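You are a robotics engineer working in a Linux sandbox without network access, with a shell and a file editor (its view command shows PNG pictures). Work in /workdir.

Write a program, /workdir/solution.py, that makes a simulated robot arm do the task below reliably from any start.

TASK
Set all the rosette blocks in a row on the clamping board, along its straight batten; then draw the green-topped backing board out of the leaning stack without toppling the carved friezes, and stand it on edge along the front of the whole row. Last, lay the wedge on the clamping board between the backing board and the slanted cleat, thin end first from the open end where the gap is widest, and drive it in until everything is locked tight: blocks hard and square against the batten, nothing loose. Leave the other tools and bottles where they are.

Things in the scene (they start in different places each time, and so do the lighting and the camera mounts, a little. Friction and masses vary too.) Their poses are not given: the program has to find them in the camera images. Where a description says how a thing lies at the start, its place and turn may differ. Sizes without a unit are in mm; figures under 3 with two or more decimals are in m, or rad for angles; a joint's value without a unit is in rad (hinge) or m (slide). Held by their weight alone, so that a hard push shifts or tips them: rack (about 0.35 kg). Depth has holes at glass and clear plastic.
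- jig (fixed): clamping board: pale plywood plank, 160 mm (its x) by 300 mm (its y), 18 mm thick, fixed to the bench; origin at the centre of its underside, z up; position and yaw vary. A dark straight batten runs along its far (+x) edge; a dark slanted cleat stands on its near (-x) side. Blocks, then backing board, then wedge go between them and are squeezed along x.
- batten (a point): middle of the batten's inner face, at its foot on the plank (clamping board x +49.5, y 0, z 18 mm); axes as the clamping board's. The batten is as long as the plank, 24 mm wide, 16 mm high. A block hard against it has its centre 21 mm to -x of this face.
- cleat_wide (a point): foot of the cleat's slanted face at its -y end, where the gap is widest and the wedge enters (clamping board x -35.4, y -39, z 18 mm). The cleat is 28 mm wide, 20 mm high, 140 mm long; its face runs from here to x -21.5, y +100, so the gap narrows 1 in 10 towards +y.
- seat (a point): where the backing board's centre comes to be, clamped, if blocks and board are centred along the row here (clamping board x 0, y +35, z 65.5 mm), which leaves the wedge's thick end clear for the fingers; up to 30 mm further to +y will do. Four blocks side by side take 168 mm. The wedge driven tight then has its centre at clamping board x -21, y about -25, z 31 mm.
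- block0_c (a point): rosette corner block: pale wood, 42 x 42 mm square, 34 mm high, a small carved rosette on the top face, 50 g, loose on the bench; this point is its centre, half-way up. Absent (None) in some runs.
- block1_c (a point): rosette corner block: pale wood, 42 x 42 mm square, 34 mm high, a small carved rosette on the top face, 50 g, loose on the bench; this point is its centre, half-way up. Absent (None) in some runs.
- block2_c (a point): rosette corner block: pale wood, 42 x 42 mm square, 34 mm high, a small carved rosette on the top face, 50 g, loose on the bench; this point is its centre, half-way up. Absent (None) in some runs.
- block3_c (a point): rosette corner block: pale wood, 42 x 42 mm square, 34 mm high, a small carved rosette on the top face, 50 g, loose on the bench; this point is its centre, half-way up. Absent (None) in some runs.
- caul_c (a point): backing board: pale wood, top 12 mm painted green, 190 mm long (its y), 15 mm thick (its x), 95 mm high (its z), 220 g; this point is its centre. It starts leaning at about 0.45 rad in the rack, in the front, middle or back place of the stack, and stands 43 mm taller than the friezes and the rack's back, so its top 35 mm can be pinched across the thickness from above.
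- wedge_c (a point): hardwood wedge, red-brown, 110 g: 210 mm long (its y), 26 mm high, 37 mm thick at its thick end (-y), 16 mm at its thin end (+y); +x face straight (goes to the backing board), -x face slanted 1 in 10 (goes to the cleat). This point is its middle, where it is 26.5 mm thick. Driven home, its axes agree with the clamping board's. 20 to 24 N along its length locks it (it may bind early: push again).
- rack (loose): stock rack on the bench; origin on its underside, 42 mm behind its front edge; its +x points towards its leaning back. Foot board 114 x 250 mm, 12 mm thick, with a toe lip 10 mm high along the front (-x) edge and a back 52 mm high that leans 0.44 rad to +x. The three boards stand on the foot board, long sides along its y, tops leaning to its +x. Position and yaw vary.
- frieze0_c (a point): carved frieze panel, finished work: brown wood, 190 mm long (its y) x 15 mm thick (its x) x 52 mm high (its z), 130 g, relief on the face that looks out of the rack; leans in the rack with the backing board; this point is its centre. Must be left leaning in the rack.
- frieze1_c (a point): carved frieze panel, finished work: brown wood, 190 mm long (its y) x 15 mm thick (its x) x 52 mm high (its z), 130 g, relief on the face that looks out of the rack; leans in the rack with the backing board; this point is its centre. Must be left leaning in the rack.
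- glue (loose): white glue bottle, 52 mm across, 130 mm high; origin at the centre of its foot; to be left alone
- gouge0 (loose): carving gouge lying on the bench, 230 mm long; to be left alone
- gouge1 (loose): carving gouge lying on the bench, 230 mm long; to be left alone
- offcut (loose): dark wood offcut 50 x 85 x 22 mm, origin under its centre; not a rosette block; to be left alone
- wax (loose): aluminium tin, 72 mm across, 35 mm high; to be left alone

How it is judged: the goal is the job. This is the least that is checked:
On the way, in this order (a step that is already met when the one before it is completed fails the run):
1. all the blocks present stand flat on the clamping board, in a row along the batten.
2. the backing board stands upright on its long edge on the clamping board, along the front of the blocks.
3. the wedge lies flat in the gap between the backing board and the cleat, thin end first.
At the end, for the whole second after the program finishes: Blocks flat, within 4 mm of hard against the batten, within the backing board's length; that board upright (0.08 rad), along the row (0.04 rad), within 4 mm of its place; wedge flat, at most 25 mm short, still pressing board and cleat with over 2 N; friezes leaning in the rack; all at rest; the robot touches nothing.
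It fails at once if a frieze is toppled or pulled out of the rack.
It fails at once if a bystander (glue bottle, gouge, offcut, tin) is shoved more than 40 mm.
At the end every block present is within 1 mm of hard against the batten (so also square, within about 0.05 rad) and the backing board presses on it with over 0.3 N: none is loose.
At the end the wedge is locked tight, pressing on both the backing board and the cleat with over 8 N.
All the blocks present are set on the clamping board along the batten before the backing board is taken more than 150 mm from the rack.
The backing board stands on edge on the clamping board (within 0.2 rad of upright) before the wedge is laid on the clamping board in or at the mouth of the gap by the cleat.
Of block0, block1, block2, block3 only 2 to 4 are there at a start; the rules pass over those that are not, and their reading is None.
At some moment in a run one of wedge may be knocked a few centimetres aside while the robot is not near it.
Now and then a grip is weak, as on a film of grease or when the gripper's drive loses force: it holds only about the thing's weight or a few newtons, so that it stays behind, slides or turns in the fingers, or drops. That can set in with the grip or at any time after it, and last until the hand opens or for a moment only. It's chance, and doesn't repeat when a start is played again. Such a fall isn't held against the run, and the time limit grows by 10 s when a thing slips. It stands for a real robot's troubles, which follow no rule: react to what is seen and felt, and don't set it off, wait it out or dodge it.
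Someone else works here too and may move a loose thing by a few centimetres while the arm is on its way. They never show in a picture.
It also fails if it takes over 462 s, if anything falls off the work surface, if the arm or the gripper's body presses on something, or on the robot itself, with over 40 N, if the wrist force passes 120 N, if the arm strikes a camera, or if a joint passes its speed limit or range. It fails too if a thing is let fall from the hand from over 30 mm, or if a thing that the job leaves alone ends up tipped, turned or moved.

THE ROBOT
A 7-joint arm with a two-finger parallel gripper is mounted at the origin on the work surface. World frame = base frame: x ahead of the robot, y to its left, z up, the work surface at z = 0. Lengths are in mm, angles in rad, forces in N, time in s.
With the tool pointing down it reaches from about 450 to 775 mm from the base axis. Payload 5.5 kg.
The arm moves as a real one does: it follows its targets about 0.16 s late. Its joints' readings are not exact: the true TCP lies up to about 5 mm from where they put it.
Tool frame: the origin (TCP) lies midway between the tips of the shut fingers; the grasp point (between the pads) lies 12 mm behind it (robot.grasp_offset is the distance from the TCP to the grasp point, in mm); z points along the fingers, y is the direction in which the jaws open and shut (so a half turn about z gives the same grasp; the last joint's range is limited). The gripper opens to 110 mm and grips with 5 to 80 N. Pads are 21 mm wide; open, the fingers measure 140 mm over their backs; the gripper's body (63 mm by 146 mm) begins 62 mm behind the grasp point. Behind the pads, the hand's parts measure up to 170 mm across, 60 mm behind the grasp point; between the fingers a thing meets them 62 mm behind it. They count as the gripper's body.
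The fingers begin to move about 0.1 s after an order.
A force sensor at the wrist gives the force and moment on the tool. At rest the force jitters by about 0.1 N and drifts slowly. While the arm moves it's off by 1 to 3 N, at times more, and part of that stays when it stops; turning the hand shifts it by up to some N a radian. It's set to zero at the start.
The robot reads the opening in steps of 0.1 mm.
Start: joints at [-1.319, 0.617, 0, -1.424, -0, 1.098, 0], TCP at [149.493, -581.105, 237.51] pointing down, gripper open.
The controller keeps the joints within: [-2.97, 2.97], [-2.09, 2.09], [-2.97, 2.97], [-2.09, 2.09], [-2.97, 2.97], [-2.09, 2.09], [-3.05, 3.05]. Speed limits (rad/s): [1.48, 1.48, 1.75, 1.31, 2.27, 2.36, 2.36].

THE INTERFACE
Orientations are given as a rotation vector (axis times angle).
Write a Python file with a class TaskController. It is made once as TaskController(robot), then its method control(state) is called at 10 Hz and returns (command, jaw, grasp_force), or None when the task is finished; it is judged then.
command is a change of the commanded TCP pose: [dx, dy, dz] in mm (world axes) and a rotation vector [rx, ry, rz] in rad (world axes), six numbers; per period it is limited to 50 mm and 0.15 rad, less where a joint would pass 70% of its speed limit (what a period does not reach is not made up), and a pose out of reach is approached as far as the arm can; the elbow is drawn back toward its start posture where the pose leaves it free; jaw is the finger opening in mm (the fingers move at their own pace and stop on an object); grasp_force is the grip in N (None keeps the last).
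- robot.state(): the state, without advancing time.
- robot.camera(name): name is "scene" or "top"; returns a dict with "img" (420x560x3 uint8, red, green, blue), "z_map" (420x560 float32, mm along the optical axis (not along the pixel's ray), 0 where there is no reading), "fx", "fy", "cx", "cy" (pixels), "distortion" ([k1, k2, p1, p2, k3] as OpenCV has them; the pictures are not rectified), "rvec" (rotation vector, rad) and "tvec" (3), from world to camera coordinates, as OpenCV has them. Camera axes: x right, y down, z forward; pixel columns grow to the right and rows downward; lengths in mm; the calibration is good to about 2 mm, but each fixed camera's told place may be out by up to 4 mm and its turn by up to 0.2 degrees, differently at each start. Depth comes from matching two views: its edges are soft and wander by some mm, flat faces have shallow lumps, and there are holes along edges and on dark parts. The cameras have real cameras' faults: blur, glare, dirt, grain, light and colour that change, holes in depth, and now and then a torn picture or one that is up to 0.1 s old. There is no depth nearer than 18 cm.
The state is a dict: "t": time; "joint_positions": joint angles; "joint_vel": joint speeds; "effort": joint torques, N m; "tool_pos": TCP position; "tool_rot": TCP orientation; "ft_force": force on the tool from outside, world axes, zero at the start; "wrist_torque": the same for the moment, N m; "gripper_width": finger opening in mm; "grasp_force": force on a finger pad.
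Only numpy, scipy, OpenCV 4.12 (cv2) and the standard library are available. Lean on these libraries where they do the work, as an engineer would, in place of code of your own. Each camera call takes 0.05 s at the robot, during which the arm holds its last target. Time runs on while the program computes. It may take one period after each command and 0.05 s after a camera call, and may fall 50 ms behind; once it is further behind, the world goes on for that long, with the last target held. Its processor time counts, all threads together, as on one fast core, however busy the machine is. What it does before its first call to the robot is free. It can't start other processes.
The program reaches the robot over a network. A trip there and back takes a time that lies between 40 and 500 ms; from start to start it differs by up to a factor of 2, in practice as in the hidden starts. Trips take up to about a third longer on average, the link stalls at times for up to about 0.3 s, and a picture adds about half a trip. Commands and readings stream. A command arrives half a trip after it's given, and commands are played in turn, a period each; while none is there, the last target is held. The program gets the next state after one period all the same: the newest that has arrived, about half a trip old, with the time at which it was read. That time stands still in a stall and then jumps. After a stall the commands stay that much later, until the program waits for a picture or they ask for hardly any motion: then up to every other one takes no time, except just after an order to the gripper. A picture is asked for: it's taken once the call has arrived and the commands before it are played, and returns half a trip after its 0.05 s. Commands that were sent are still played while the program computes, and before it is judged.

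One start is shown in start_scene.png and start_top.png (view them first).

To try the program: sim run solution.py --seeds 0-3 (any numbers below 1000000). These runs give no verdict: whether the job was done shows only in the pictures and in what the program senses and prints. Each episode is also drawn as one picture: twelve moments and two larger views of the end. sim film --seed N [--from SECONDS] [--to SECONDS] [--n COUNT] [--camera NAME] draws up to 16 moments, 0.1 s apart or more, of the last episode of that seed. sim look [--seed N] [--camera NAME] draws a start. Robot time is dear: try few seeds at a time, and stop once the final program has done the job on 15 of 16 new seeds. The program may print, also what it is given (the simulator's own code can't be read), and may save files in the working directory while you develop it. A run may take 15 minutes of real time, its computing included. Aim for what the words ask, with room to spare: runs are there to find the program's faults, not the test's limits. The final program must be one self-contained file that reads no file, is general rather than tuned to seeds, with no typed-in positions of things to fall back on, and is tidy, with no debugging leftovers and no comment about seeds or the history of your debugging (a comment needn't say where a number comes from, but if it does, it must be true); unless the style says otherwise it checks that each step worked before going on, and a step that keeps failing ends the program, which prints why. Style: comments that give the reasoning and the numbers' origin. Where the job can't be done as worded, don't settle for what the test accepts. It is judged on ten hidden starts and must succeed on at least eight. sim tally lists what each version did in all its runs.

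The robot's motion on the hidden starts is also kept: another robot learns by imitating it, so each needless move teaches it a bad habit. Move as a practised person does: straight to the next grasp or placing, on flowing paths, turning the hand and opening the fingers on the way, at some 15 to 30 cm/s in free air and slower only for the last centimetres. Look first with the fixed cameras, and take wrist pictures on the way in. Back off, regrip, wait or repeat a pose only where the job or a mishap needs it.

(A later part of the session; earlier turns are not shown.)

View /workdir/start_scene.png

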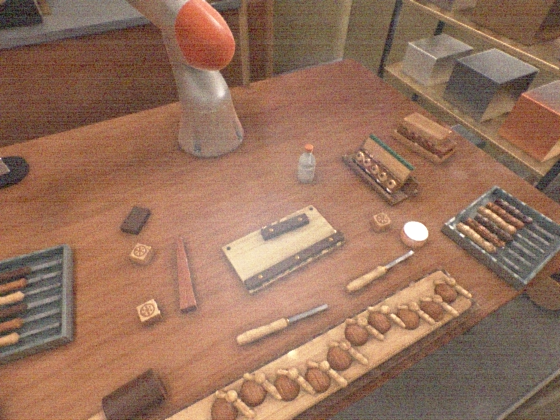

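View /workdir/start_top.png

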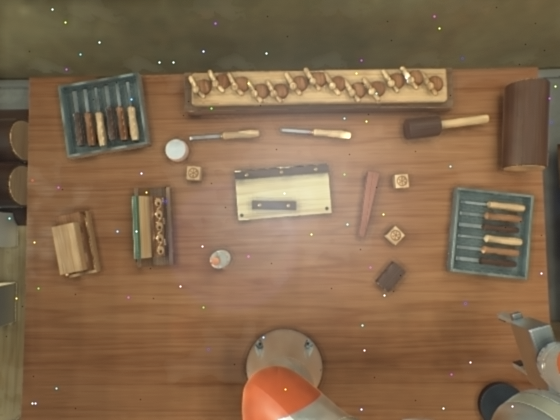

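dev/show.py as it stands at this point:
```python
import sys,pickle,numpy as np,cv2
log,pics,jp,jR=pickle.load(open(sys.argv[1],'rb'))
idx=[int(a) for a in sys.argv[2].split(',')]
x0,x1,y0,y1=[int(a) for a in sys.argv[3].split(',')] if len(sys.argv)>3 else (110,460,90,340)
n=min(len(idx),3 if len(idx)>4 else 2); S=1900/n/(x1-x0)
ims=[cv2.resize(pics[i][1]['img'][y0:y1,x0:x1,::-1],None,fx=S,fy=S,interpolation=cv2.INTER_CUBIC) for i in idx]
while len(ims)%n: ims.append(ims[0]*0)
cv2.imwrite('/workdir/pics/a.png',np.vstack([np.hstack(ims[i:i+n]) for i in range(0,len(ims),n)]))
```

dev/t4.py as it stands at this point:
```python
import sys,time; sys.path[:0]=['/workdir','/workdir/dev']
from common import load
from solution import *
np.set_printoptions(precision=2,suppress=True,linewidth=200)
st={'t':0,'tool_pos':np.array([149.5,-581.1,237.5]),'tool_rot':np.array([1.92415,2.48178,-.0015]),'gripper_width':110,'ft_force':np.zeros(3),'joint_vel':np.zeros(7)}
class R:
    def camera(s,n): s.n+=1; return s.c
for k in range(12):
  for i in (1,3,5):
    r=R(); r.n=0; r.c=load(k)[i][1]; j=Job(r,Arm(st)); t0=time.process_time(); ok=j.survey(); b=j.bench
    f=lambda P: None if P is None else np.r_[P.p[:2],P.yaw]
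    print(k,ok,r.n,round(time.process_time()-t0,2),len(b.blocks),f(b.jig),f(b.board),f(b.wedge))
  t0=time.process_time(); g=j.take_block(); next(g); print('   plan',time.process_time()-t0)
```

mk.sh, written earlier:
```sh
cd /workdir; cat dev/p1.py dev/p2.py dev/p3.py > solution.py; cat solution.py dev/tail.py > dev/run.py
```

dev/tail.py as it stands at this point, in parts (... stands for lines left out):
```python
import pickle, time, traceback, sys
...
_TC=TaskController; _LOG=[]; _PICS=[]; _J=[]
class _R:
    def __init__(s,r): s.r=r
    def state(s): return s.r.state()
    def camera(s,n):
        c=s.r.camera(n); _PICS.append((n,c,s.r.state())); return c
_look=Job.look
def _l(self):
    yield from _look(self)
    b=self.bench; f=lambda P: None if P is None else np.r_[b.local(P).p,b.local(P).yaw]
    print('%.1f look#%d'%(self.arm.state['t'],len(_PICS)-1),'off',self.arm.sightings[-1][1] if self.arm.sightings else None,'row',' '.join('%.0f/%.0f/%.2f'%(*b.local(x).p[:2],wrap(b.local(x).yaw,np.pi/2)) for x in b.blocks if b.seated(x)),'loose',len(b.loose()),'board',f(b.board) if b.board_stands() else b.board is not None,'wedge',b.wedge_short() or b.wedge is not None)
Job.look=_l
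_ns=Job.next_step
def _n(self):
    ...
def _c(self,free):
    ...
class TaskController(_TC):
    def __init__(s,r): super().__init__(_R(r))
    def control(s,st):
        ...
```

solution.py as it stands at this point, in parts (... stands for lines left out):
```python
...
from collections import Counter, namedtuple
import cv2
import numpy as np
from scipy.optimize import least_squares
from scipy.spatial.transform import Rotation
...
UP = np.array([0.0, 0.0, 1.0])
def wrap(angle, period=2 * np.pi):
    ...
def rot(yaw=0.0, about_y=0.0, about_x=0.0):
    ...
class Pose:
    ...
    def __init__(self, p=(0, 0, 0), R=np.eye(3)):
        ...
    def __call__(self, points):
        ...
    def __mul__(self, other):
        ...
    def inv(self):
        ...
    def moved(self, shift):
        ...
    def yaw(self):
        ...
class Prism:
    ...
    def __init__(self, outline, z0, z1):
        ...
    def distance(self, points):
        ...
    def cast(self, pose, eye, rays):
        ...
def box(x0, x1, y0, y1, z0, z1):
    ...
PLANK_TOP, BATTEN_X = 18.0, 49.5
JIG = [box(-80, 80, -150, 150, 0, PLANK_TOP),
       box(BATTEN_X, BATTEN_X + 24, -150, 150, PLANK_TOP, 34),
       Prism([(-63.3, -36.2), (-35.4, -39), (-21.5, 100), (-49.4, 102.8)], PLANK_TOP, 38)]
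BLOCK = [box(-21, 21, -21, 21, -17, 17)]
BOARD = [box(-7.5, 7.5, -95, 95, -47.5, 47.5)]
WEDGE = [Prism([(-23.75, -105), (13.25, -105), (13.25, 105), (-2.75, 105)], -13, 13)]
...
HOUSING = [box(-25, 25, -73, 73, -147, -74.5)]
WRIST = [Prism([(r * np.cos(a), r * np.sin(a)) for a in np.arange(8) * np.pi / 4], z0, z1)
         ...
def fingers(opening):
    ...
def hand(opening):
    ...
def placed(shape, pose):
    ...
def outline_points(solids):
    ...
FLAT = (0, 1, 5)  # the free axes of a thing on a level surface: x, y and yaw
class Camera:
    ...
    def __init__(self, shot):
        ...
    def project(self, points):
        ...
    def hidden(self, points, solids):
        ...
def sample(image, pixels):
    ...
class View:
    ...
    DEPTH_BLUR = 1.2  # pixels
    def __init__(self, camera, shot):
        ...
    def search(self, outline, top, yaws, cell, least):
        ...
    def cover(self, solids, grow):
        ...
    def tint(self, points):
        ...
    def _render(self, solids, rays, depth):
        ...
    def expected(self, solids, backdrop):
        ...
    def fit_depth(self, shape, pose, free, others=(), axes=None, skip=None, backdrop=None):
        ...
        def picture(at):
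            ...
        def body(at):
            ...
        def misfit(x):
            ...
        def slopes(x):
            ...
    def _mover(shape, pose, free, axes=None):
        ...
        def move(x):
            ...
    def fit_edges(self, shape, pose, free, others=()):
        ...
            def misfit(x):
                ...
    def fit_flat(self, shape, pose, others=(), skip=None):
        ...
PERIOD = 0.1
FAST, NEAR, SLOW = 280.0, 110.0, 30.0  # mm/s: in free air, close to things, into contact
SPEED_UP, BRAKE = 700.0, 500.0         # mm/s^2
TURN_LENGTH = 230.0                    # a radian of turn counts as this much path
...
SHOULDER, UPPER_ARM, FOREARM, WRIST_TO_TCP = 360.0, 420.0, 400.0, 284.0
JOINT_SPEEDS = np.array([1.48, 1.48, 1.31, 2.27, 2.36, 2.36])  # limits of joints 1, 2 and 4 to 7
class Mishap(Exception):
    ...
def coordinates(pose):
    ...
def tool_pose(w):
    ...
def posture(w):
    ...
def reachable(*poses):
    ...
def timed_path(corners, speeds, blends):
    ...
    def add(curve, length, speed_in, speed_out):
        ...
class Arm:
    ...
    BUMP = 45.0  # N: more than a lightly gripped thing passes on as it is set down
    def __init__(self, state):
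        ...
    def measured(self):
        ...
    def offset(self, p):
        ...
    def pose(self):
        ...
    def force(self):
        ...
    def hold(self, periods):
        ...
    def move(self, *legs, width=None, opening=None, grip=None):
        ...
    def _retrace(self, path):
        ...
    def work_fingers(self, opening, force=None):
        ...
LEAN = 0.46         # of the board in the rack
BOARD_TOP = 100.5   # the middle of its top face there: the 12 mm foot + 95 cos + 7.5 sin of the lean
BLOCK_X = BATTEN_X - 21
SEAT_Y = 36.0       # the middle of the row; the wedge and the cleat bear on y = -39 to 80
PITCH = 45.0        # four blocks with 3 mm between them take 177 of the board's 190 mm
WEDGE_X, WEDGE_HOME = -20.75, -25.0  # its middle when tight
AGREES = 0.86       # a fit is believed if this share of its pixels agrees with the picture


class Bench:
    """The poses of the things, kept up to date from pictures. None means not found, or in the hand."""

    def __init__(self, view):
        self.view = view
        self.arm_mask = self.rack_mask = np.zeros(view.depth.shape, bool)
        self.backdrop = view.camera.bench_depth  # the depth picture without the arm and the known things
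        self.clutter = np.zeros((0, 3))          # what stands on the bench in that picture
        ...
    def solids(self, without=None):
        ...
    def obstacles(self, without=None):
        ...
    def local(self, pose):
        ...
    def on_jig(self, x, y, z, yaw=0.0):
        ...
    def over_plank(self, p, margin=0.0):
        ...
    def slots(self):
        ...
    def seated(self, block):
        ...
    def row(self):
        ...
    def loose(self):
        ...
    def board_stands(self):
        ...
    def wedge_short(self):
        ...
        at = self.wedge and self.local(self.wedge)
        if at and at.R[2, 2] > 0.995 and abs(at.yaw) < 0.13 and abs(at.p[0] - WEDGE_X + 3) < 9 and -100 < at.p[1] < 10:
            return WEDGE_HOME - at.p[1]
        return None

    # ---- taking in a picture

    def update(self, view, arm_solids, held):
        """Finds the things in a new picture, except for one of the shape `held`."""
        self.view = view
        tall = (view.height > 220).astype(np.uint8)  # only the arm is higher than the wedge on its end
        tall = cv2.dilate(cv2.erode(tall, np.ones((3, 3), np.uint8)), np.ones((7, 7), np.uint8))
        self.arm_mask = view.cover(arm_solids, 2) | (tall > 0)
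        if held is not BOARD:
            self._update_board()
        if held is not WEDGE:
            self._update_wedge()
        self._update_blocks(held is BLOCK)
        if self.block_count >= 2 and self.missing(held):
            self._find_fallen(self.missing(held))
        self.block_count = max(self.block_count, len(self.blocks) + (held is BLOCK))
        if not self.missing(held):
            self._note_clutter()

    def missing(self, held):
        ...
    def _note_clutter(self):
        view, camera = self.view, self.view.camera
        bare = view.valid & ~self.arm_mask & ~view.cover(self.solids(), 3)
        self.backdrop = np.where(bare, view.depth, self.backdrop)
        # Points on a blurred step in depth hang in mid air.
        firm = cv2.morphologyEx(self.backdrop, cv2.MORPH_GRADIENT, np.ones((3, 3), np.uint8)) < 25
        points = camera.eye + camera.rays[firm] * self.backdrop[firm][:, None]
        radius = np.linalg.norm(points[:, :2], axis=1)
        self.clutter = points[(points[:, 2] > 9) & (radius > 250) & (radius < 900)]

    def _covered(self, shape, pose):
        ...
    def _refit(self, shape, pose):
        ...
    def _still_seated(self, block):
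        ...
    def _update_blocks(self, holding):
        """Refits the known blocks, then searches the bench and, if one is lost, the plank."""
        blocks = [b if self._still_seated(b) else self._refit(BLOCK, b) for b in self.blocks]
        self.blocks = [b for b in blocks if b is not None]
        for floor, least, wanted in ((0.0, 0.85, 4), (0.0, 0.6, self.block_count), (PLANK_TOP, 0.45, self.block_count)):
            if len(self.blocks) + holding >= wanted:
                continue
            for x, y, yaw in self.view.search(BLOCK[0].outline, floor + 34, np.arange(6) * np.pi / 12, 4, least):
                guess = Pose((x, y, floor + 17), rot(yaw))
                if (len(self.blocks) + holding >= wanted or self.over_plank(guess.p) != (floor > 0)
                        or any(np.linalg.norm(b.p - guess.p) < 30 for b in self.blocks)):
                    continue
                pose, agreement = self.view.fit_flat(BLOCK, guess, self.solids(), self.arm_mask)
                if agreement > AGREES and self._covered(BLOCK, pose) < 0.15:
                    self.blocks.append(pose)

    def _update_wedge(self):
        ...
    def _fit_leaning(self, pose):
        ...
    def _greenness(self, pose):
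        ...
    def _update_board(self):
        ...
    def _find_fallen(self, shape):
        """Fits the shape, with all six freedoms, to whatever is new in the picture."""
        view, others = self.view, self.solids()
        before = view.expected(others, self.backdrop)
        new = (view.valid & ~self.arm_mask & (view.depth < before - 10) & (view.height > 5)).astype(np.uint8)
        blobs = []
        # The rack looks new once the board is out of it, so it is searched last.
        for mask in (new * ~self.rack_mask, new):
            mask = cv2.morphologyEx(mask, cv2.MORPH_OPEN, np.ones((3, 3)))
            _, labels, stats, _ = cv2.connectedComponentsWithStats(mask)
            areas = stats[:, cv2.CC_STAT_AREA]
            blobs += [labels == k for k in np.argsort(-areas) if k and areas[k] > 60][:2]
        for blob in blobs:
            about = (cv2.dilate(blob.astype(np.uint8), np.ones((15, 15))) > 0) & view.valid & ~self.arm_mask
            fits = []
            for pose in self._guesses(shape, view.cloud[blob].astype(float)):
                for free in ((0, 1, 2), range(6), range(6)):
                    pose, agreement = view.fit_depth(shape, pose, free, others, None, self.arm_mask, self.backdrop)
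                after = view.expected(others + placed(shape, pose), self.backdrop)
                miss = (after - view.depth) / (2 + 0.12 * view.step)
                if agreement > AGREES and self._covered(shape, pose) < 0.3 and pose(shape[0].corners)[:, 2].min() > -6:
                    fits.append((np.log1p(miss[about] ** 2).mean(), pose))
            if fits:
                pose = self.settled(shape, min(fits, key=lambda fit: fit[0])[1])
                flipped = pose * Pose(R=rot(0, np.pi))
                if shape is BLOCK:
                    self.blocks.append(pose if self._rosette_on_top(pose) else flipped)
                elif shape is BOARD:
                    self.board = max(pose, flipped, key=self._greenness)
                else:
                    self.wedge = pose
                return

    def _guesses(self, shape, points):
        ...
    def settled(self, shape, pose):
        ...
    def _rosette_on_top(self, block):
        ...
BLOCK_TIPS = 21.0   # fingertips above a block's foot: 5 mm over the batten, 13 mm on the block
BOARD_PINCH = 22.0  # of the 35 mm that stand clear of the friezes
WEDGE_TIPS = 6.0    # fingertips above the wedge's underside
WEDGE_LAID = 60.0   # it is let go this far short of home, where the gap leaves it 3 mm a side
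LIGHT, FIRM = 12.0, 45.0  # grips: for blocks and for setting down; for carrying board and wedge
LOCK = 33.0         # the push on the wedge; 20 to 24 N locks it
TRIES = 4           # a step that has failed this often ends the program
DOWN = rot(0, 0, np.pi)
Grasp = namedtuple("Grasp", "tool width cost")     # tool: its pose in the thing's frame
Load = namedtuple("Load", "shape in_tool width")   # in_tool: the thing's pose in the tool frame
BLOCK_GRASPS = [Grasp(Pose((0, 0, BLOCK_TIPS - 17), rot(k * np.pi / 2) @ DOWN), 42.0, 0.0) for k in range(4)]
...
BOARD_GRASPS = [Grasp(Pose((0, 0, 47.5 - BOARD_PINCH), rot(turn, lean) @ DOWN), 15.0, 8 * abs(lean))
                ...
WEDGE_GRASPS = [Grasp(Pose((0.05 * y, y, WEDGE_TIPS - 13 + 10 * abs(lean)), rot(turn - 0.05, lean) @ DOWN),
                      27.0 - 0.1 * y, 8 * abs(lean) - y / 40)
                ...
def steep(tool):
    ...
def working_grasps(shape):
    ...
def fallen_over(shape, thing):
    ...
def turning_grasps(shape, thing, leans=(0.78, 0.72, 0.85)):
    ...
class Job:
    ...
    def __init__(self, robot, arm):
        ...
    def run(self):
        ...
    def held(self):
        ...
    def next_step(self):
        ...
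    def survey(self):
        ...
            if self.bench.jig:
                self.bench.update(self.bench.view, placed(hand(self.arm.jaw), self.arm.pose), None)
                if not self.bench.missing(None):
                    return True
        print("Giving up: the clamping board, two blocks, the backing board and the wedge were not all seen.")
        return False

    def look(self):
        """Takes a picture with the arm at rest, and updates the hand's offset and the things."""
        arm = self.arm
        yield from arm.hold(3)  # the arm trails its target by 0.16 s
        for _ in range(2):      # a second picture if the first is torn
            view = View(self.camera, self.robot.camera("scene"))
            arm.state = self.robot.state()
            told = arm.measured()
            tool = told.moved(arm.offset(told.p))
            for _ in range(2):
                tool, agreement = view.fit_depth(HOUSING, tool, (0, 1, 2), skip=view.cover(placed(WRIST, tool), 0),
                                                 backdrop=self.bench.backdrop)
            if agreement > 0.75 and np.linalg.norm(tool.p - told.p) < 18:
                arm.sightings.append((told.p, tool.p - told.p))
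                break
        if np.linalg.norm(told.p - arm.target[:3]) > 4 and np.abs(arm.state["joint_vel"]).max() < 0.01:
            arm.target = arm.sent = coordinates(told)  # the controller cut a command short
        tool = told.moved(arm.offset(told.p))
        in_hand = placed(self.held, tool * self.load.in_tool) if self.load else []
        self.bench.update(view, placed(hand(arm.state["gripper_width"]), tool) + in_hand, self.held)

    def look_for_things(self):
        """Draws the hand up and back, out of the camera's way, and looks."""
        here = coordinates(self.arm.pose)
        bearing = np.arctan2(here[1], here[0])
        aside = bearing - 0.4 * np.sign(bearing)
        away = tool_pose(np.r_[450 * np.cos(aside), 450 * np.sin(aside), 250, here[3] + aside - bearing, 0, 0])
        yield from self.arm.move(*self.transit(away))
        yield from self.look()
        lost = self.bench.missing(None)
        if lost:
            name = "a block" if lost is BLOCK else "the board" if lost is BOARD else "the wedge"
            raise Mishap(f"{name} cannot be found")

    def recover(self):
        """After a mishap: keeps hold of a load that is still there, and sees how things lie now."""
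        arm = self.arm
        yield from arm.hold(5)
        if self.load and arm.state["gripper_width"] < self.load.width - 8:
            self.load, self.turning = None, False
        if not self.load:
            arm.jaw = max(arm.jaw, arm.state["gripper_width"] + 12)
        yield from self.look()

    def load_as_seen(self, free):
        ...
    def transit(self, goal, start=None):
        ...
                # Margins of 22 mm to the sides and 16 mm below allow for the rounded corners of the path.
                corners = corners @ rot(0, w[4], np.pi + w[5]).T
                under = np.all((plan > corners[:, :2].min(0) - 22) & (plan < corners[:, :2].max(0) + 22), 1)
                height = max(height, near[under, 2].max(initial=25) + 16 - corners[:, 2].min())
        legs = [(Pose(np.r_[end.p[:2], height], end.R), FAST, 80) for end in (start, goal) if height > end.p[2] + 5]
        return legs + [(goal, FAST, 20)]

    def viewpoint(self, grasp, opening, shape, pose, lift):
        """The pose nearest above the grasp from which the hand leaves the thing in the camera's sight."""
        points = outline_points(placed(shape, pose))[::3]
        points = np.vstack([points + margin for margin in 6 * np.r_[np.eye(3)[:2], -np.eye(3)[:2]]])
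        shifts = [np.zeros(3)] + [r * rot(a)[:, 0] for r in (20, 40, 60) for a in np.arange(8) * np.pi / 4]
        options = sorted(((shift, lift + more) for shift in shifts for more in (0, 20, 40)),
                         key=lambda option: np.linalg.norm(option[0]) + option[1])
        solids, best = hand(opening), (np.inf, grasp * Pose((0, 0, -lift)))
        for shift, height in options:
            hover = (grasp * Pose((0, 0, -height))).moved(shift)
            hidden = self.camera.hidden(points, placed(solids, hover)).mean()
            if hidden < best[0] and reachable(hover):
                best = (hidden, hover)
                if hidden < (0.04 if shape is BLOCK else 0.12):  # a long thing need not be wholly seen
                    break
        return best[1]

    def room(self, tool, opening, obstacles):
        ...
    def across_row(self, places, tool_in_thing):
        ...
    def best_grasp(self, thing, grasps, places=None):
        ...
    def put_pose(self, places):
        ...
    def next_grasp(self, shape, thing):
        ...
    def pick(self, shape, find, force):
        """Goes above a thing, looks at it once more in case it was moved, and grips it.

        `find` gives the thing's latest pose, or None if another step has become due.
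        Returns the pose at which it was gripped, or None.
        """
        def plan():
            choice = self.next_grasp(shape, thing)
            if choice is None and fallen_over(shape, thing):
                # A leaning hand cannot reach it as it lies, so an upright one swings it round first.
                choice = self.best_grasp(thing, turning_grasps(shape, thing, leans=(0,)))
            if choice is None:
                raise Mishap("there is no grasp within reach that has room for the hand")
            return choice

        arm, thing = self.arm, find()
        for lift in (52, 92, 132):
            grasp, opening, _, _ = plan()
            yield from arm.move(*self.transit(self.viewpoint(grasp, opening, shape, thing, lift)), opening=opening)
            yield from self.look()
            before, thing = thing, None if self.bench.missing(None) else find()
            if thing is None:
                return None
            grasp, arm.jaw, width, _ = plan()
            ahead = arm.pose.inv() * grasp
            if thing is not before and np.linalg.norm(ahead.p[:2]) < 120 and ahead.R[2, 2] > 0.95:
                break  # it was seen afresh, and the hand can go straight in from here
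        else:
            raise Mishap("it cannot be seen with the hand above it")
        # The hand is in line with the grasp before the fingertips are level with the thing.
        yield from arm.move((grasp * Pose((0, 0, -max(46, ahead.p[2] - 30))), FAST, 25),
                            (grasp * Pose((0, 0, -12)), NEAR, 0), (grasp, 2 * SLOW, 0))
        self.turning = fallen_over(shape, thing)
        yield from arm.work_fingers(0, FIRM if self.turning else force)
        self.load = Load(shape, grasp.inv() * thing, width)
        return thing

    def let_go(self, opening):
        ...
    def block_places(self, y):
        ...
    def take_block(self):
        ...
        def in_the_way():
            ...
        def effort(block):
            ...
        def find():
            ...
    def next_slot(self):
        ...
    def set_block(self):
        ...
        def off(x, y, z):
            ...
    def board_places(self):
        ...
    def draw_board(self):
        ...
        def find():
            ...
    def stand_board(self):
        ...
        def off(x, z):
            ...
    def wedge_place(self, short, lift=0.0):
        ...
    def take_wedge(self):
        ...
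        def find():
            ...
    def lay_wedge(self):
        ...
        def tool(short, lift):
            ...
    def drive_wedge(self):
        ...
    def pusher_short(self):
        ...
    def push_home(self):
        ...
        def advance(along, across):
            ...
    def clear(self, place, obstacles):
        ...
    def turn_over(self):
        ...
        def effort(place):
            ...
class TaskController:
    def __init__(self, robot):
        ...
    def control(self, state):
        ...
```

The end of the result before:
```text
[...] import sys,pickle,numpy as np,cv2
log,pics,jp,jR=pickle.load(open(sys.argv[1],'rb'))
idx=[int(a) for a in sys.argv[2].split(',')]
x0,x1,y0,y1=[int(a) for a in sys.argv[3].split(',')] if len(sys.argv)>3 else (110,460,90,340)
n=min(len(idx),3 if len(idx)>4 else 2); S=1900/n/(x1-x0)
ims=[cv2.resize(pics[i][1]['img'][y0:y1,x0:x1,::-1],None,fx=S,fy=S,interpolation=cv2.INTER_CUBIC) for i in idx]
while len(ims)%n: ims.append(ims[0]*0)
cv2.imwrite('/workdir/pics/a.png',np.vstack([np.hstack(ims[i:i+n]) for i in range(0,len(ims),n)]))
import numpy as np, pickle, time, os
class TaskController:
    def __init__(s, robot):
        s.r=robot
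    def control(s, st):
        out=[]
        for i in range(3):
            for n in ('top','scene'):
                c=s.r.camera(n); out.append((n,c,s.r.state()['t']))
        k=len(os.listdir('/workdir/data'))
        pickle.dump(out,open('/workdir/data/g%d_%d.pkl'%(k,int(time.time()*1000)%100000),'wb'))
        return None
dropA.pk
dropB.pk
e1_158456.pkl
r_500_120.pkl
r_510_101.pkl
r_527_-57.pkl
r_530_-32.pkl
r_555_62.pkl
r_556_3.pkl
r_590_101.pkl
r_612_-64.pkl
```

```bash
cd /workdir && sim film --seed 108 --from 9.5 --to 18 --n 12 --camera scene; sim run dev/run.py --seeds 108
```

```text
picture: /workdir/pics/part_3_108.png
seed 108: ran (43.89 s, 2.61 s of it while the program computed)
  peaks (forces smoothed over 0.04 s; joint_speed as a share of its limit): {'wrist_N': 12.17, 'joint_speed': 0.36}; upsets: ['block0 was moved 27 mm at 2.5 s', 'wedge knocked at 33.0 s']
  printed:
    4.1 look#1 off [ 0.86  1.39 -2.59] row  loose 3 board True wedge True
    10.0 look#2 off [ 0.04  1.08 -3.99] row  loose 3 board True wedge True
    13.3 look#3 off [-0.45  1.28 -2.97] row  loose 4 board True wedge True
    20.0 look#4 off [ 0.43  2.83 -3.85] row 29/59/-0.00 loose 3 board True wedge True
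    28.8 look#5 off [ 1.09  2.33 -3.55] row 29/59/-0.00 29/14/0.00 loose 2 board True wedge True
    34.2 s, take block: there is no grasp within reach that has room for the hand
    35.9 look#6 off [ 0.33  1.78 -4.62] row 29/59/-0.00 29/14/0.00 29/-31/-0.00 loose 1 board True wedge True
    35.9 s, take block: there is no grasp within reach that has room for the hand
    37.8 look#7 off [ 0.17  2.23 -4.54] row 29/59/-0.00 29/14/0.00 29/-31/-0.00 loose 1 board True wedge True
    37.8 s, take block: there is no grasp within reach that has room for the hand
    39.7 look#8 off [ 0.43  1.98 -4.55] row 29/59/-0.00 29/14/0.00 29/-31/-0.00 loose 1 board True wedge True
    39.7 s, take block: there is no grasp within reach that has room for the hand
    42.2 look#9 off [ 0.2   2.3  -4.04] row 29/59/-0.00 29/14/0.00 29/-31/-0.00 loose 1 board True wedge True
    Giving up: the step 'take block' keeps failing.
    weak []
    take_block [11.  4.  9.] set_block [6. 4. 6.] /workdir/exp/r_571_35.pkl
seed 108 drawn, picture: /workdir/pics/film_46_108.png
1 run
```

```bash
cd /workdir && python3 dev/show.py exp/r_571_35.pkl 0,2,3,4 200,460,100,300; cat > dev/t10.py <<'E'
import sys,pickle; sys.path[:0]=['/workdir']
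from solution import *
np.set_printoptions(precision=2,suppress=True,linewidth=200)
log,pics,jp,jR=pickle.load(open(sys.argv[1],'rb'))
class R:
    i=0
    def camera(s,n): s.i+=1; return pics[s.i-1][1]
    def state(s): return pics[s.i-1][2]
r=R(); j=Job(r,Arm(log[0][1])); j.survey(); b=j.bench
for x in b.blocks: print(x.p,x.yaw,b.view.fit_depth(BLOCK,x,FLAT,b.solids(x))[1], j.camera.project(x.p))
print('wedge',b.wedge.p,'board',b.board.p)
E
python3 dev/t10.py exp/r_571_35.pkl
```

View /workdir/pics/a.png

```text
[ 518.57 -374.64   17.  ] 0.02133530513177198 1.0 [144.32 284.88]
[ 591.94 -362.16   17.  ] -0.2330885443020036 0.997872340425532 [157.61 307.87]
[ 425.25 -386.84   17.  ] -0.22731641584242518 0.9974683544303797 [130.58 257.91]
wedge [ 461.22 -269.76   13.  ] board [443.58 392.48  57.94]
```

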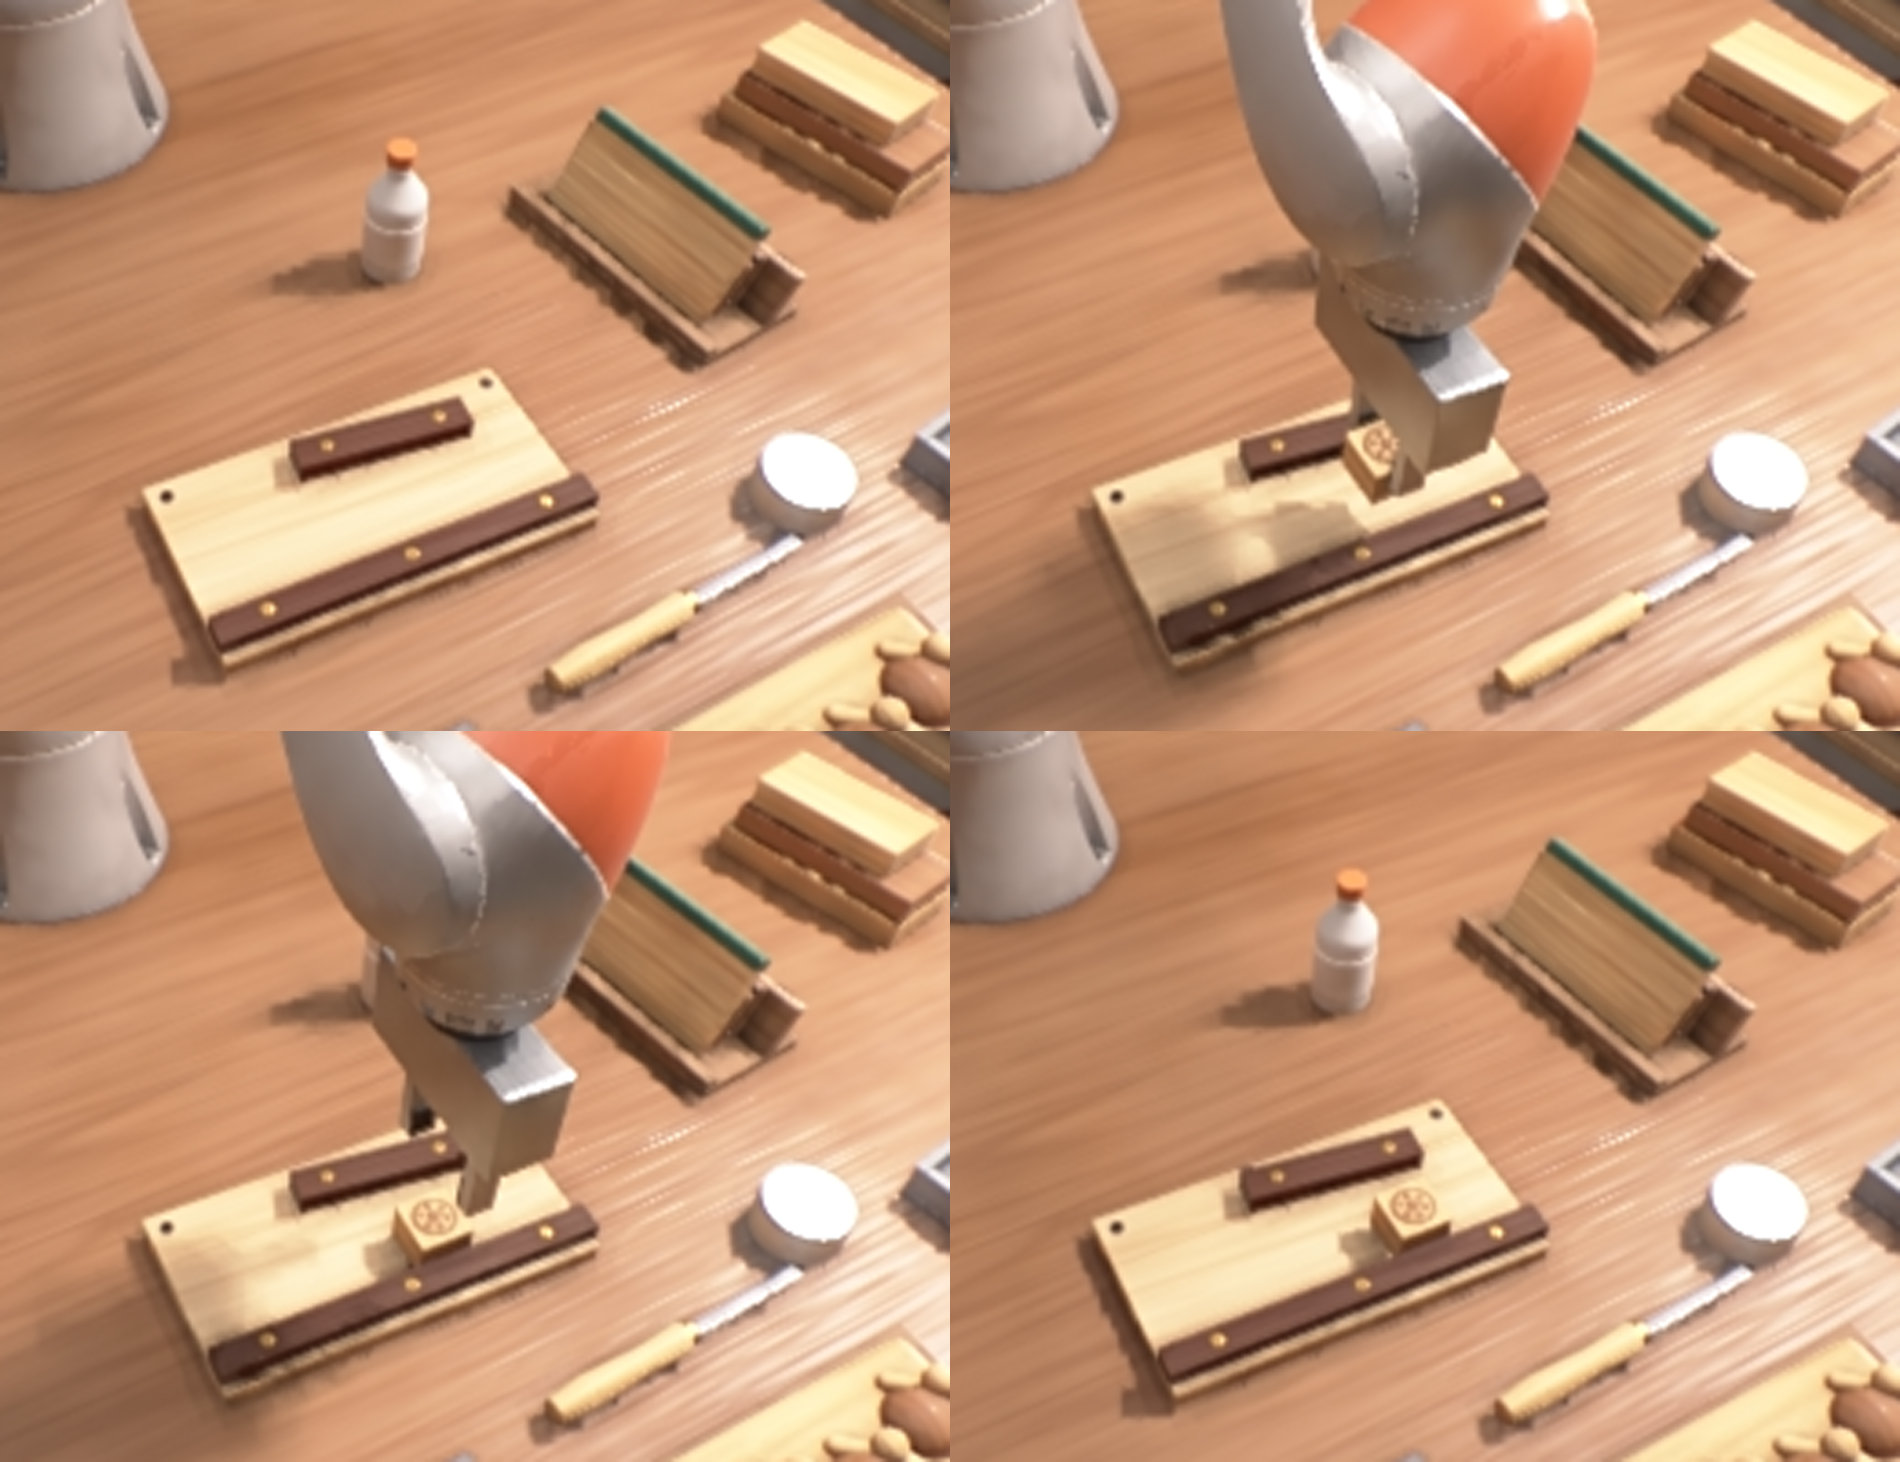

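```bash
cd /workdir && cat >> dev/t10.py <<'E'
for i in range(1,len(pics)):
    v=View(j.camera,pics[i][1]); st=pics[i][2]; tool=Arm(st).measured()
    b.view=v; b.arm_mask=v.cover(placed(hand(st['gripper_width']),tool),2)
    for x,y,yaw in v.search(BLOCK[0].outline,34,np.arange(6)*np.pi/12,4,0.85):
        p,a=v.fit_flat(BLOCK,Pose((x,y,17),rot(yaw)),placed(JIG,b.jig),b.arm_mask)
        print(i,p.p,round(a,2),j.camera.project(p.p),v.tint(p([(x,y,17) for x in (-15,0,15) for y in (-15,0,15)])))
E
python3 dev/t10.py exp/r_571_35.pkl; python3 dev/show.py exp/r_571_35.pkl 0,2 0,560,0,420
```

View /workdir/pics/a.png

```text
[ 518.57 -374.64   17.  ] 0.02133530513177198 1.0 [144.32 284.88]
[ 591.94 -362.16   17.  ] -0.2330885443020036 0.997872340425532 [157.61 307.87]
[ 425.25 -386.84   17.  ] -0.22731641584242518 0.9974683544303797 [130.58 257.91]
wedge [ 461.22 -269.76   13.  ] board [443.58 392.48  57.94]
1 [ 518.66 -374.86   17.  ] 1.0 [144.24 284.94] [207.35 162.14 116.81]
1 [ 591.93 -362.18   17.  ] 0.98 [157.59 307.87] [212.36 167.9  121.55]
2 [ 592.17 -362.03   17.  ] 1.0 [157.68 307.93] [169.21 128.71  92.22]
2 [ 410.39 -408.5    17.  ] 0.98 [120.91 256.87] [202.   156.14 111.9 ]
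3 [ 592.21 -362.07   17.  ] 0.98 [157.67 307.95] [169.36 128.72  92.31]
3 [ 410.23 -408.57   17.  ] 0.95 [120.87 256.83] [214.11 167.94 120.55]
5 [ 410.03 -408.7    17.  ] 0.99 [120.8  256.79] [188.7  144.48 103.51]
```

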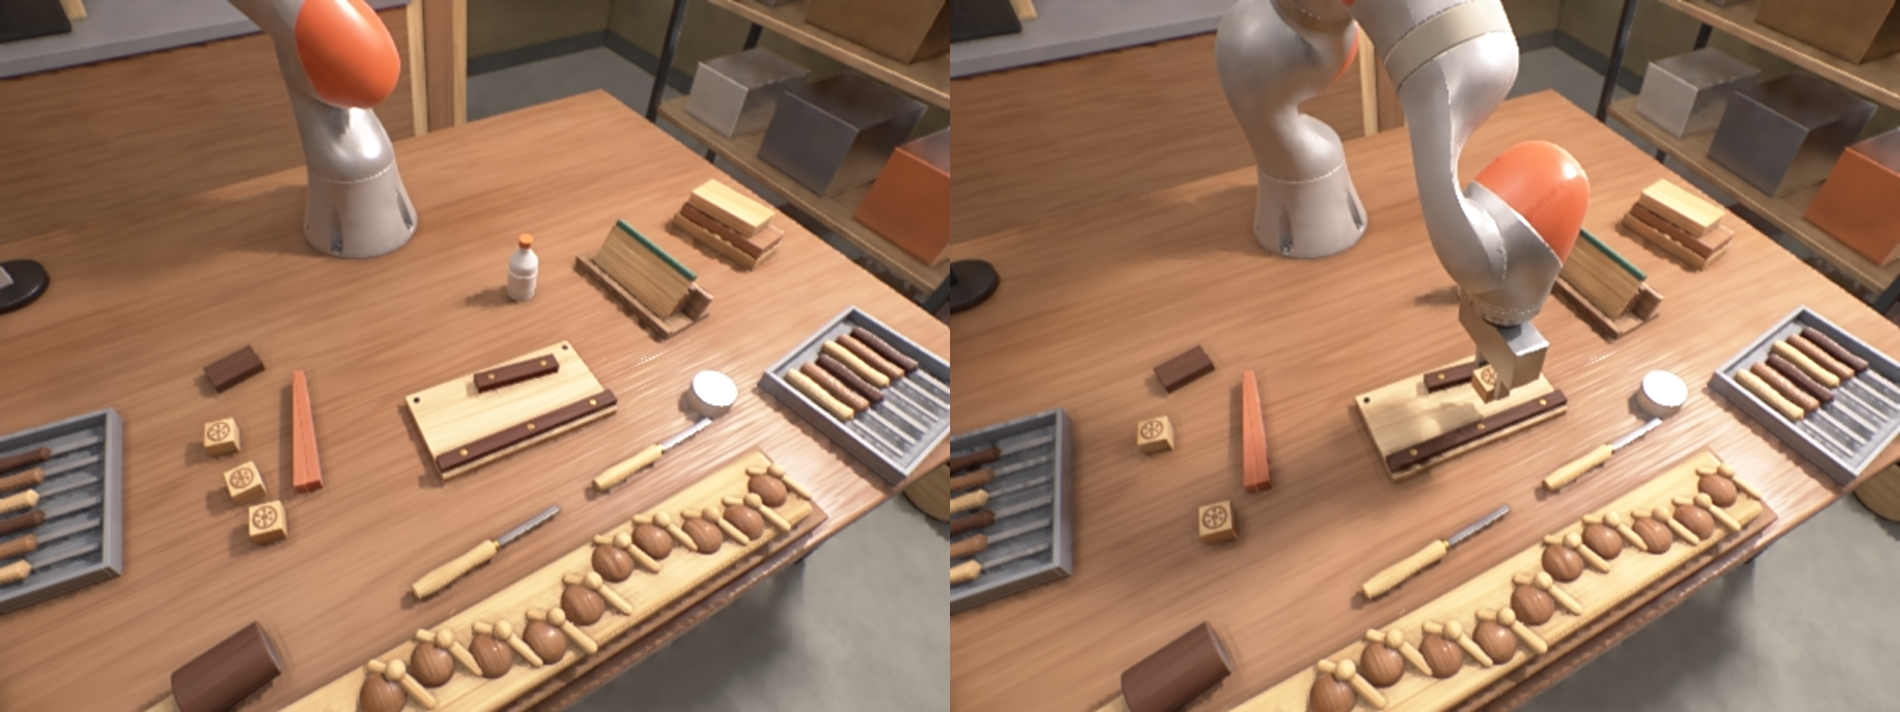

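```bash
cd /workdir && cat > dev/t11.py <<'E'
import sys,pickle; sys.path[:0]=['/workdir']
from solution import *
np.set_printoptions(precision=2,suppress=True,linewidth=200)
log,pics,jp,jR=pickle.load(open(sys.argv[1],'rb'))
class R:
    i=0
    def camera(s,n): s.i+=1; return pics[s.i-1][1]
    def state(s): return pics[s.i-1][2]
r=R(); j=Job(r,Arm(log[0][1])); j.survey(); b=j.bench
_ff=Bench._find_fallen
def ff(s,sh): print('find fallen'); _ff(s,sh)
Bench._find_fallen=ff
def show(): 
    for x in b.blocks: print('  ',x.p,x.R[2],j.camera.project(x.p),'covered',round(b._covered(BLOCK,x),2),b.view.fit_depth(BLOCK,x,FLAT,b.solids(x),skip=b.arm_mask)[1], b.view.tint(x([(u,v,17) for u in (-15,0,15) for v in (-15,0,15)])))
show(); print(1); list(j.look()); show()
g=min(b.blocks,key=lambda x:np.linalg.norm(x.p-[518,-374,17])); b.blocks.remove(g); j.load=Load(BLOCK,Pose((0,0,4)),42)
print(2); list(j.look()); show()
E
python3 dev/t11.py exp/r_571_35.pkl; python3 dev/show.py exp/r_571_35.pkl 0,1 0,280,150,380
```

View /workdir/pics/a.png

```text
   [ 518.57 -374.64   17.  ] [0. 0. 1.] [144.32 284.88] covered 0.0 1.0 [219.46 175.31 127.14]
   [ 591.94 -362.16   17.  ] [0. 0. 1.] [157.61 307.87] covered 0.0 0.997872340425532 [216.4  173.65 126.19]
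   [ 425.25 -386.84   17.  ] [0. 0. 1.] [130.58 257.91] covered 0.0 0.9974683544303797 [216.41 170.44 122.41]
1
find fallen
   [ 518.65 -374.85   17.  ] [0. 0. 1.] [144.24 284.94] covered 0.0 1.0 [207.39 162.2  116.88]
   [ 591.96 -362.19   17.  ] [0. 0. 1.] [157.59 307.88] covered 0.0 0.9811320754716981 [212.35 167.89 121.53]
   [-440.92 1243.05   68.85] [ 0.97  0.17 -0.15] [397.91  11.75] covered 0.0 0.7611940298507462 [49.96 40.34 29.81]
2
   [ 592.17 -362.04   17.  ] [0. 0. 1.] [157.68 307.93] covered 0.0 0.997872340425532 [169.14 128.63  92.15]
   [-442.68 1245.83   66.35] [ 0.95  0.26 -0.18] [397.96  12.05] covered 0.0 0.6666666666666666 [50.87 40.96 30.69]
   [ 410.39 -408.5    17.  ] [0. 0. 1.] [120.91 256.87] covered 0.0 0.9846547314578005 [202.   156.14 111.9 ]
```

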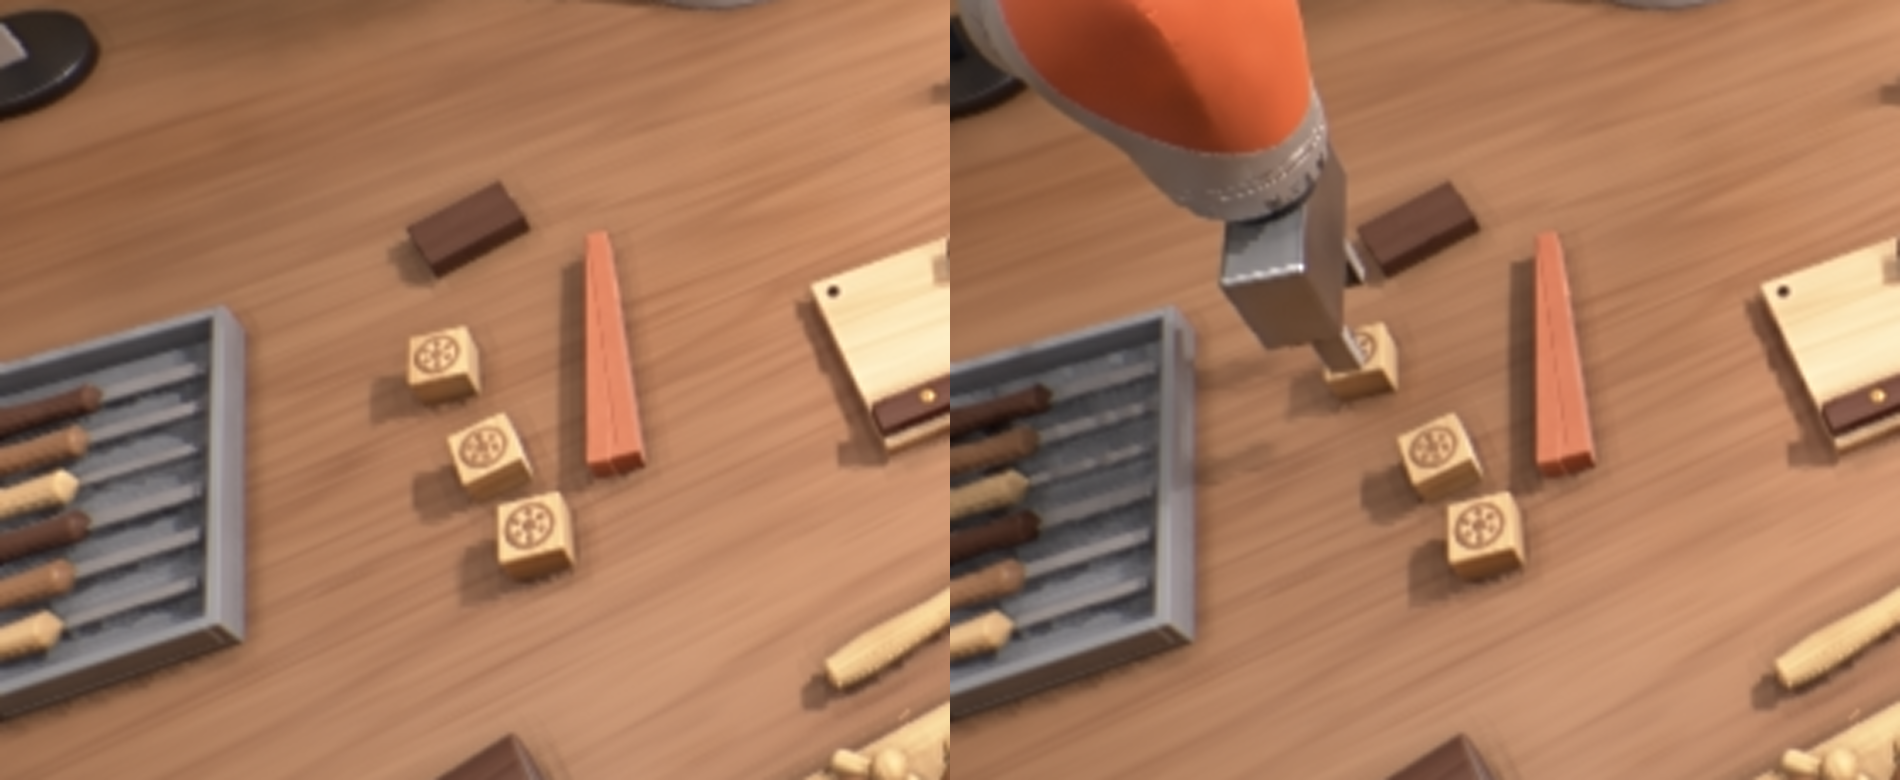

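```bash
cd /workdir && python3 - <<'E'
def sub(f,a,b):
    s=open(f).read(); assert s.count(a)==1,(f,a,s.count(a)); open(f,'w').write(s.replace(a,b))
p1,p2,p3='dev/p1.py','dev/p2.py','dev/p3.py'
sub(p2,'''    def update(self, view, arm_solids, held):
        """Finds the things in a new picture, except for one of the shape `held`."""
''','''    def update(self, view, arm_solids, held, fallen=False):
        """Finds the things in a new picture, except for one of the shape `held`.

        The search for a thing lying any way is easier to fool, so it is made only if one may have `fallen`.
        """
''')
sub(p2,"if self.block_count >= 2 and self.missing(held):","if fallen and self.missing(held):")
sub(p2,'''        radius = np.linalg.norm(points[:, :2], axis=1)
        self.clutter = points[(points[:, 2] > 9) & (radius > 250) & (radius < 900)]
''','''        self.clutter = points[(points[:, 2] > 9) & in_work_area(points)]
''')
sub(p2,'''class Bench:
''','''def in_work_area(points):
    """Leaves out the robot's foot and the room beyond the arm's reach."""
    radius = np.linalg.norm(points[..., :2], axis=-1)
    return (radius > 250) & (radius < 900) & (points[..., 0] > 0)


class Bench:
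''')
sub(p2,'''        new = (view.valid & ~self.arm_mask & (view.depth < before - 10) & (view.height > 5)).astype(np.uint8)
''','''        new = (view.valid & ~self.arm_mask & in_work_area(view.cloud) & (view.depth < before - 10)
               & (view.height > 5)).astype(np.uint8)
''')
sub(p2,'''        for floor, least, wanted in ((0.0, 0.85, 4), (0.0, 0.6, self.block_count), (PLANK_TOP, 0.45, self.block_count)):
''','''        # While a known block is hidden, a new one may be the same block after a move.
        count = self.block_count
        most = count if any(self._covered(BLOCK, b) > 0.3 for b in self.blocks) else 4
        for floor, least, wanted in ((0.0, 0.85, most), (0.0, 0.6, count), (PLANK_TOP, 0.45, count)):
''')
sub(p3,"    def look(self):","    def look(self, fallen=False):")
sub(p3,"tool) + in_hand, self.held)","tool) + in_hand, self.held, fallen)")
sub(p3,'''        yield from self.look()
        lost =''','''        yield from self.look(fallen=True)
        lost =''')
sub(p3,'''arm.state["gripper_width"] + 12)
        yield from self.look()''','''arm.state["gripper_width"] + 12)
        yield from self.look(fallen=True)''')
sub(p3,'''    def viewpoint(self, grasp, opening, shape, pose, lift):
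        """The pose nearest above the grasp from which the hand leaves the thing in the camera's sight."""
''','''    def viewpoint(self, grasp, opening, shape, pose, lift, margin):
        """The pose nearest above the grasp that leaves the thing, and a margin round it, in the camera's sight."""
''')
sub(p3,"[points + margin for margin in 6 * np.r_[np.eye(3)[:2], -np.eye(3)[:2]]]","[points + margin * way for way in np.r_[np.eye(3)[:2], -np.eye(3)[:2]]]")
sub(p3,'''        for lift in (52, 92, 132):
            grasp, opening, _, _ = plan()
            yield from arm.move(*self.transit(self.viewpoint(grasp, opening, shape, thing, lift)), opening=opening)
            yield from self.look()
''','''        for lift, margin in ((52, 6), (82, 35), (122, 50)):
            grasp, opening, _, _ = plan()
            hover = self.viewpoint(grasp, opening, shape, thing, lift, margin)
            yield from arm.move(*self.transit(hover), opening=opening)
            yield from self.look()
            if self.bench.missing(None) is shape:
                continue  # it may have been moved to behind the hand
''')
sub('dev/tail.py',"def _l(self):\n    yield from _look(self)","def _l(self,fallen=False):\n    yield from _look(self,fallen)")
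E
sh dev/mk.sh; awk 'length>120{print FILENAME": "FNR": "length}' solution.py; python3 dev/t4.py | awk '{print $1,$2,$3,$4,$5}' | paste - - - - ; cat dev/t8.py | head -30; sim run dev/run.py --seeds 108
```

```text
0 True 1 0.84 2	0 True 1 0.73 2	0 True 1 0.69 2	plan 0.1029550760000002   
1 True 1 0.75 4	1 True 1 0.8 4	1 True 1 0.78 4	plan 0.17744656899999978   
2 True 1 0.85 4	2 True 1 0.86 4	2 True 1 0.84 4	plan 0.1562733499999993   
3 True 1 0.79 2	3 True 1 0.8 2	3 True 1 0.95 2	plan 0.19312868599999966   
4 True 1 1.03 4	4 True 1 0.87 4	4 True 1 0.86 4	plan 0.16174752199999887   
5 True 1 0.84 3	5 True 1 0.8 3	5 True 1 0.78 3	plan 0.1441497740000024   
6 True 1 1.01 3	6 True 1 0.98 3	6 True 1 0.95 3	plan 0.15782482999999914   
7 True 1 0.96 4	7 True 1 0.88 4	7 True 1 0.92 4	plan 0.21576255599999783   
8 True 1 0.91 2	8 True 1 0.88 2	8 True 1 0.93 2	plan 0.18580405200000172   
9 True 1 0.93 2	9 True 1 0.94 2	9 True 1 0.86 2	plan 0.11443390099999817   
10 True 1 0.91 3	10 True 1 0.92 3	10 True 1 0.92 3	plan 0.15682521100000102   
11 True 1 0.94 4	11 True 1 0.93 4	11 True 1 0.96 4	plan 0.19383044500000324   
import sys,glob,pickle,time; sys.path[:0]=['/workdir','/workdir/dev']
from solution import *
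np.set_printoptions(precision=2,suppress=True,linewidth=200)
class R:
    def camera(s,n): return s.c
for f,shape,base,idx in (('A',BLOCK,1,(3,4)),('A',BOARD,6,(7,)),('A',WEDGE,12,(14,15,16,17,18)),('B',BOARD,6,(7,8,9,10,11,12))):
  log,pics,jp,jR=pickle.load(open('/workdir/exp/drop%s.pk'%f,'rb'))
  def up(j,i,held=None):
        _,c,st=pics[i]; T=Pose(st['tool_pos'],Rotation.from_rotvec(st['tool_rot']).as_matrix())
        j.bench.update(View(j.camera,c),placed(hand(st['gripper_width']),T),held)
  for i in idx:
    r=R(); r.c=pics[0][1]; j=Job(r,Arm(pics[0][2])); j.survey(); b=j.bench
    if shape is not BLOCK:
        b.blocks=[b.on_jig(29,y,35) for y in b.slots()]
        if shape is WEDGE: b.board=b.on_jig(-2,35,65.5)
        up(j,base)
    if shape is BOARD: b.board=None
    if shape is WEDGE: b.wedge=None
    t=time.process_time(); up(j,i); P=b.blocks[-1] if shape is BLOCK else b.board if shape is BOARD else b.wedge
    g=P and j.next_grasp(shape,P)
    print(f,i,b.missing(None) is None,P and (b.local(P).p,P.R[2],fallen_over(shape,P)),g and (coordinates(g[0]),g[1:]),round(time.process_time()-t,1))
seed 108: ran (71.39 s, 1.67 s of it while the program computed)
  peaks (forces smoothed over 0.04 s; joint_speed as a share of its limit): {'wrist_N': 36.96, 'joint_speed': 0.5}; upsets: ['block0 was moved 27 mm at 2.5 s', 'wedge knocked at 31.6 s']
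  printed:
    4.1 look#1 off [ 0.95  1.51 -2.61] row  loose 2 board True wedge True
    6.1 look#2 off [ 1.16  1.46 -3.18] row  loose 2 board True wedge True
    7.8 look#3 off [ 2.29  1.78 -2.72] row  loose 3 board True wedge True
    13.9 look#4 off [-0.93  0.63 -3.14] row  loose 2 board True wedge True
    19.0 look#5 off [ 0.74  3.14 -3.93] row 29/81/0.00 loose 2 board True wedge True
    27.8 look#6 off [ 0.96  1.82 -2.94] row 29/81/0.00 29/36/0.00 loose 1 board True wedge True
    37.3 look#7 off [-0.74  0.39 -2.89] row 29/81/0.00 29/36/0.00 29/-9/-0.00 loose 0 board True wedge True
    43.6 look#8 off [ 0.84  1.37 -4.  ] row 29/81/0.00 29/36/0.00 29/-9/-0.00 loose 0 board False wedge True
       in hand [0.   3.14 0.57] [ 0.02 -0.   -0.  ]
    49.3 look#9 off [ 0.49  2.01 -1.82] row 29/81/0.00 29/36/0.00 29/-9/-0.00 loose 0 board [-1.18 37.69 65.5  -3.14] wedge True
    54.0 look#10 off [ 0.97  1.29 -2.66] row 29/81/0.00 29/36/0.00 29/-9/-0.00 loose 0 board [-1.23 37.56 65.5  -3.14] wedge False
       in hand [-0.95 -1.22  0.29] [-0.01  0.    0.01]
    69.7 look#11 off [ 0.22  1.73 -2.67] row 29/81/0.00 29/36/0.00 29/-9/-0.00 loose 0 board [-0.51 37.64 65.5   3.14] wedge -0.4149037926820256
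    3 blocks are clamped; the wedge is 0.4 mm from its nominal place.
    weak []
    drive_wedge [ 5. 38.  6.] take_block [14.  3. 12.] set_block [2. 4. 4.] draw_board [17.  3. 16.] stand_board [2. 3. 7.] take_wedge [ 5.  5. 13.] lay_wedge [2. 2. 3.] /workdir/exp/r_571_35.pkl
seed 108 drawn, picture: /workdir/pics/film_47_108.png
1 run
```

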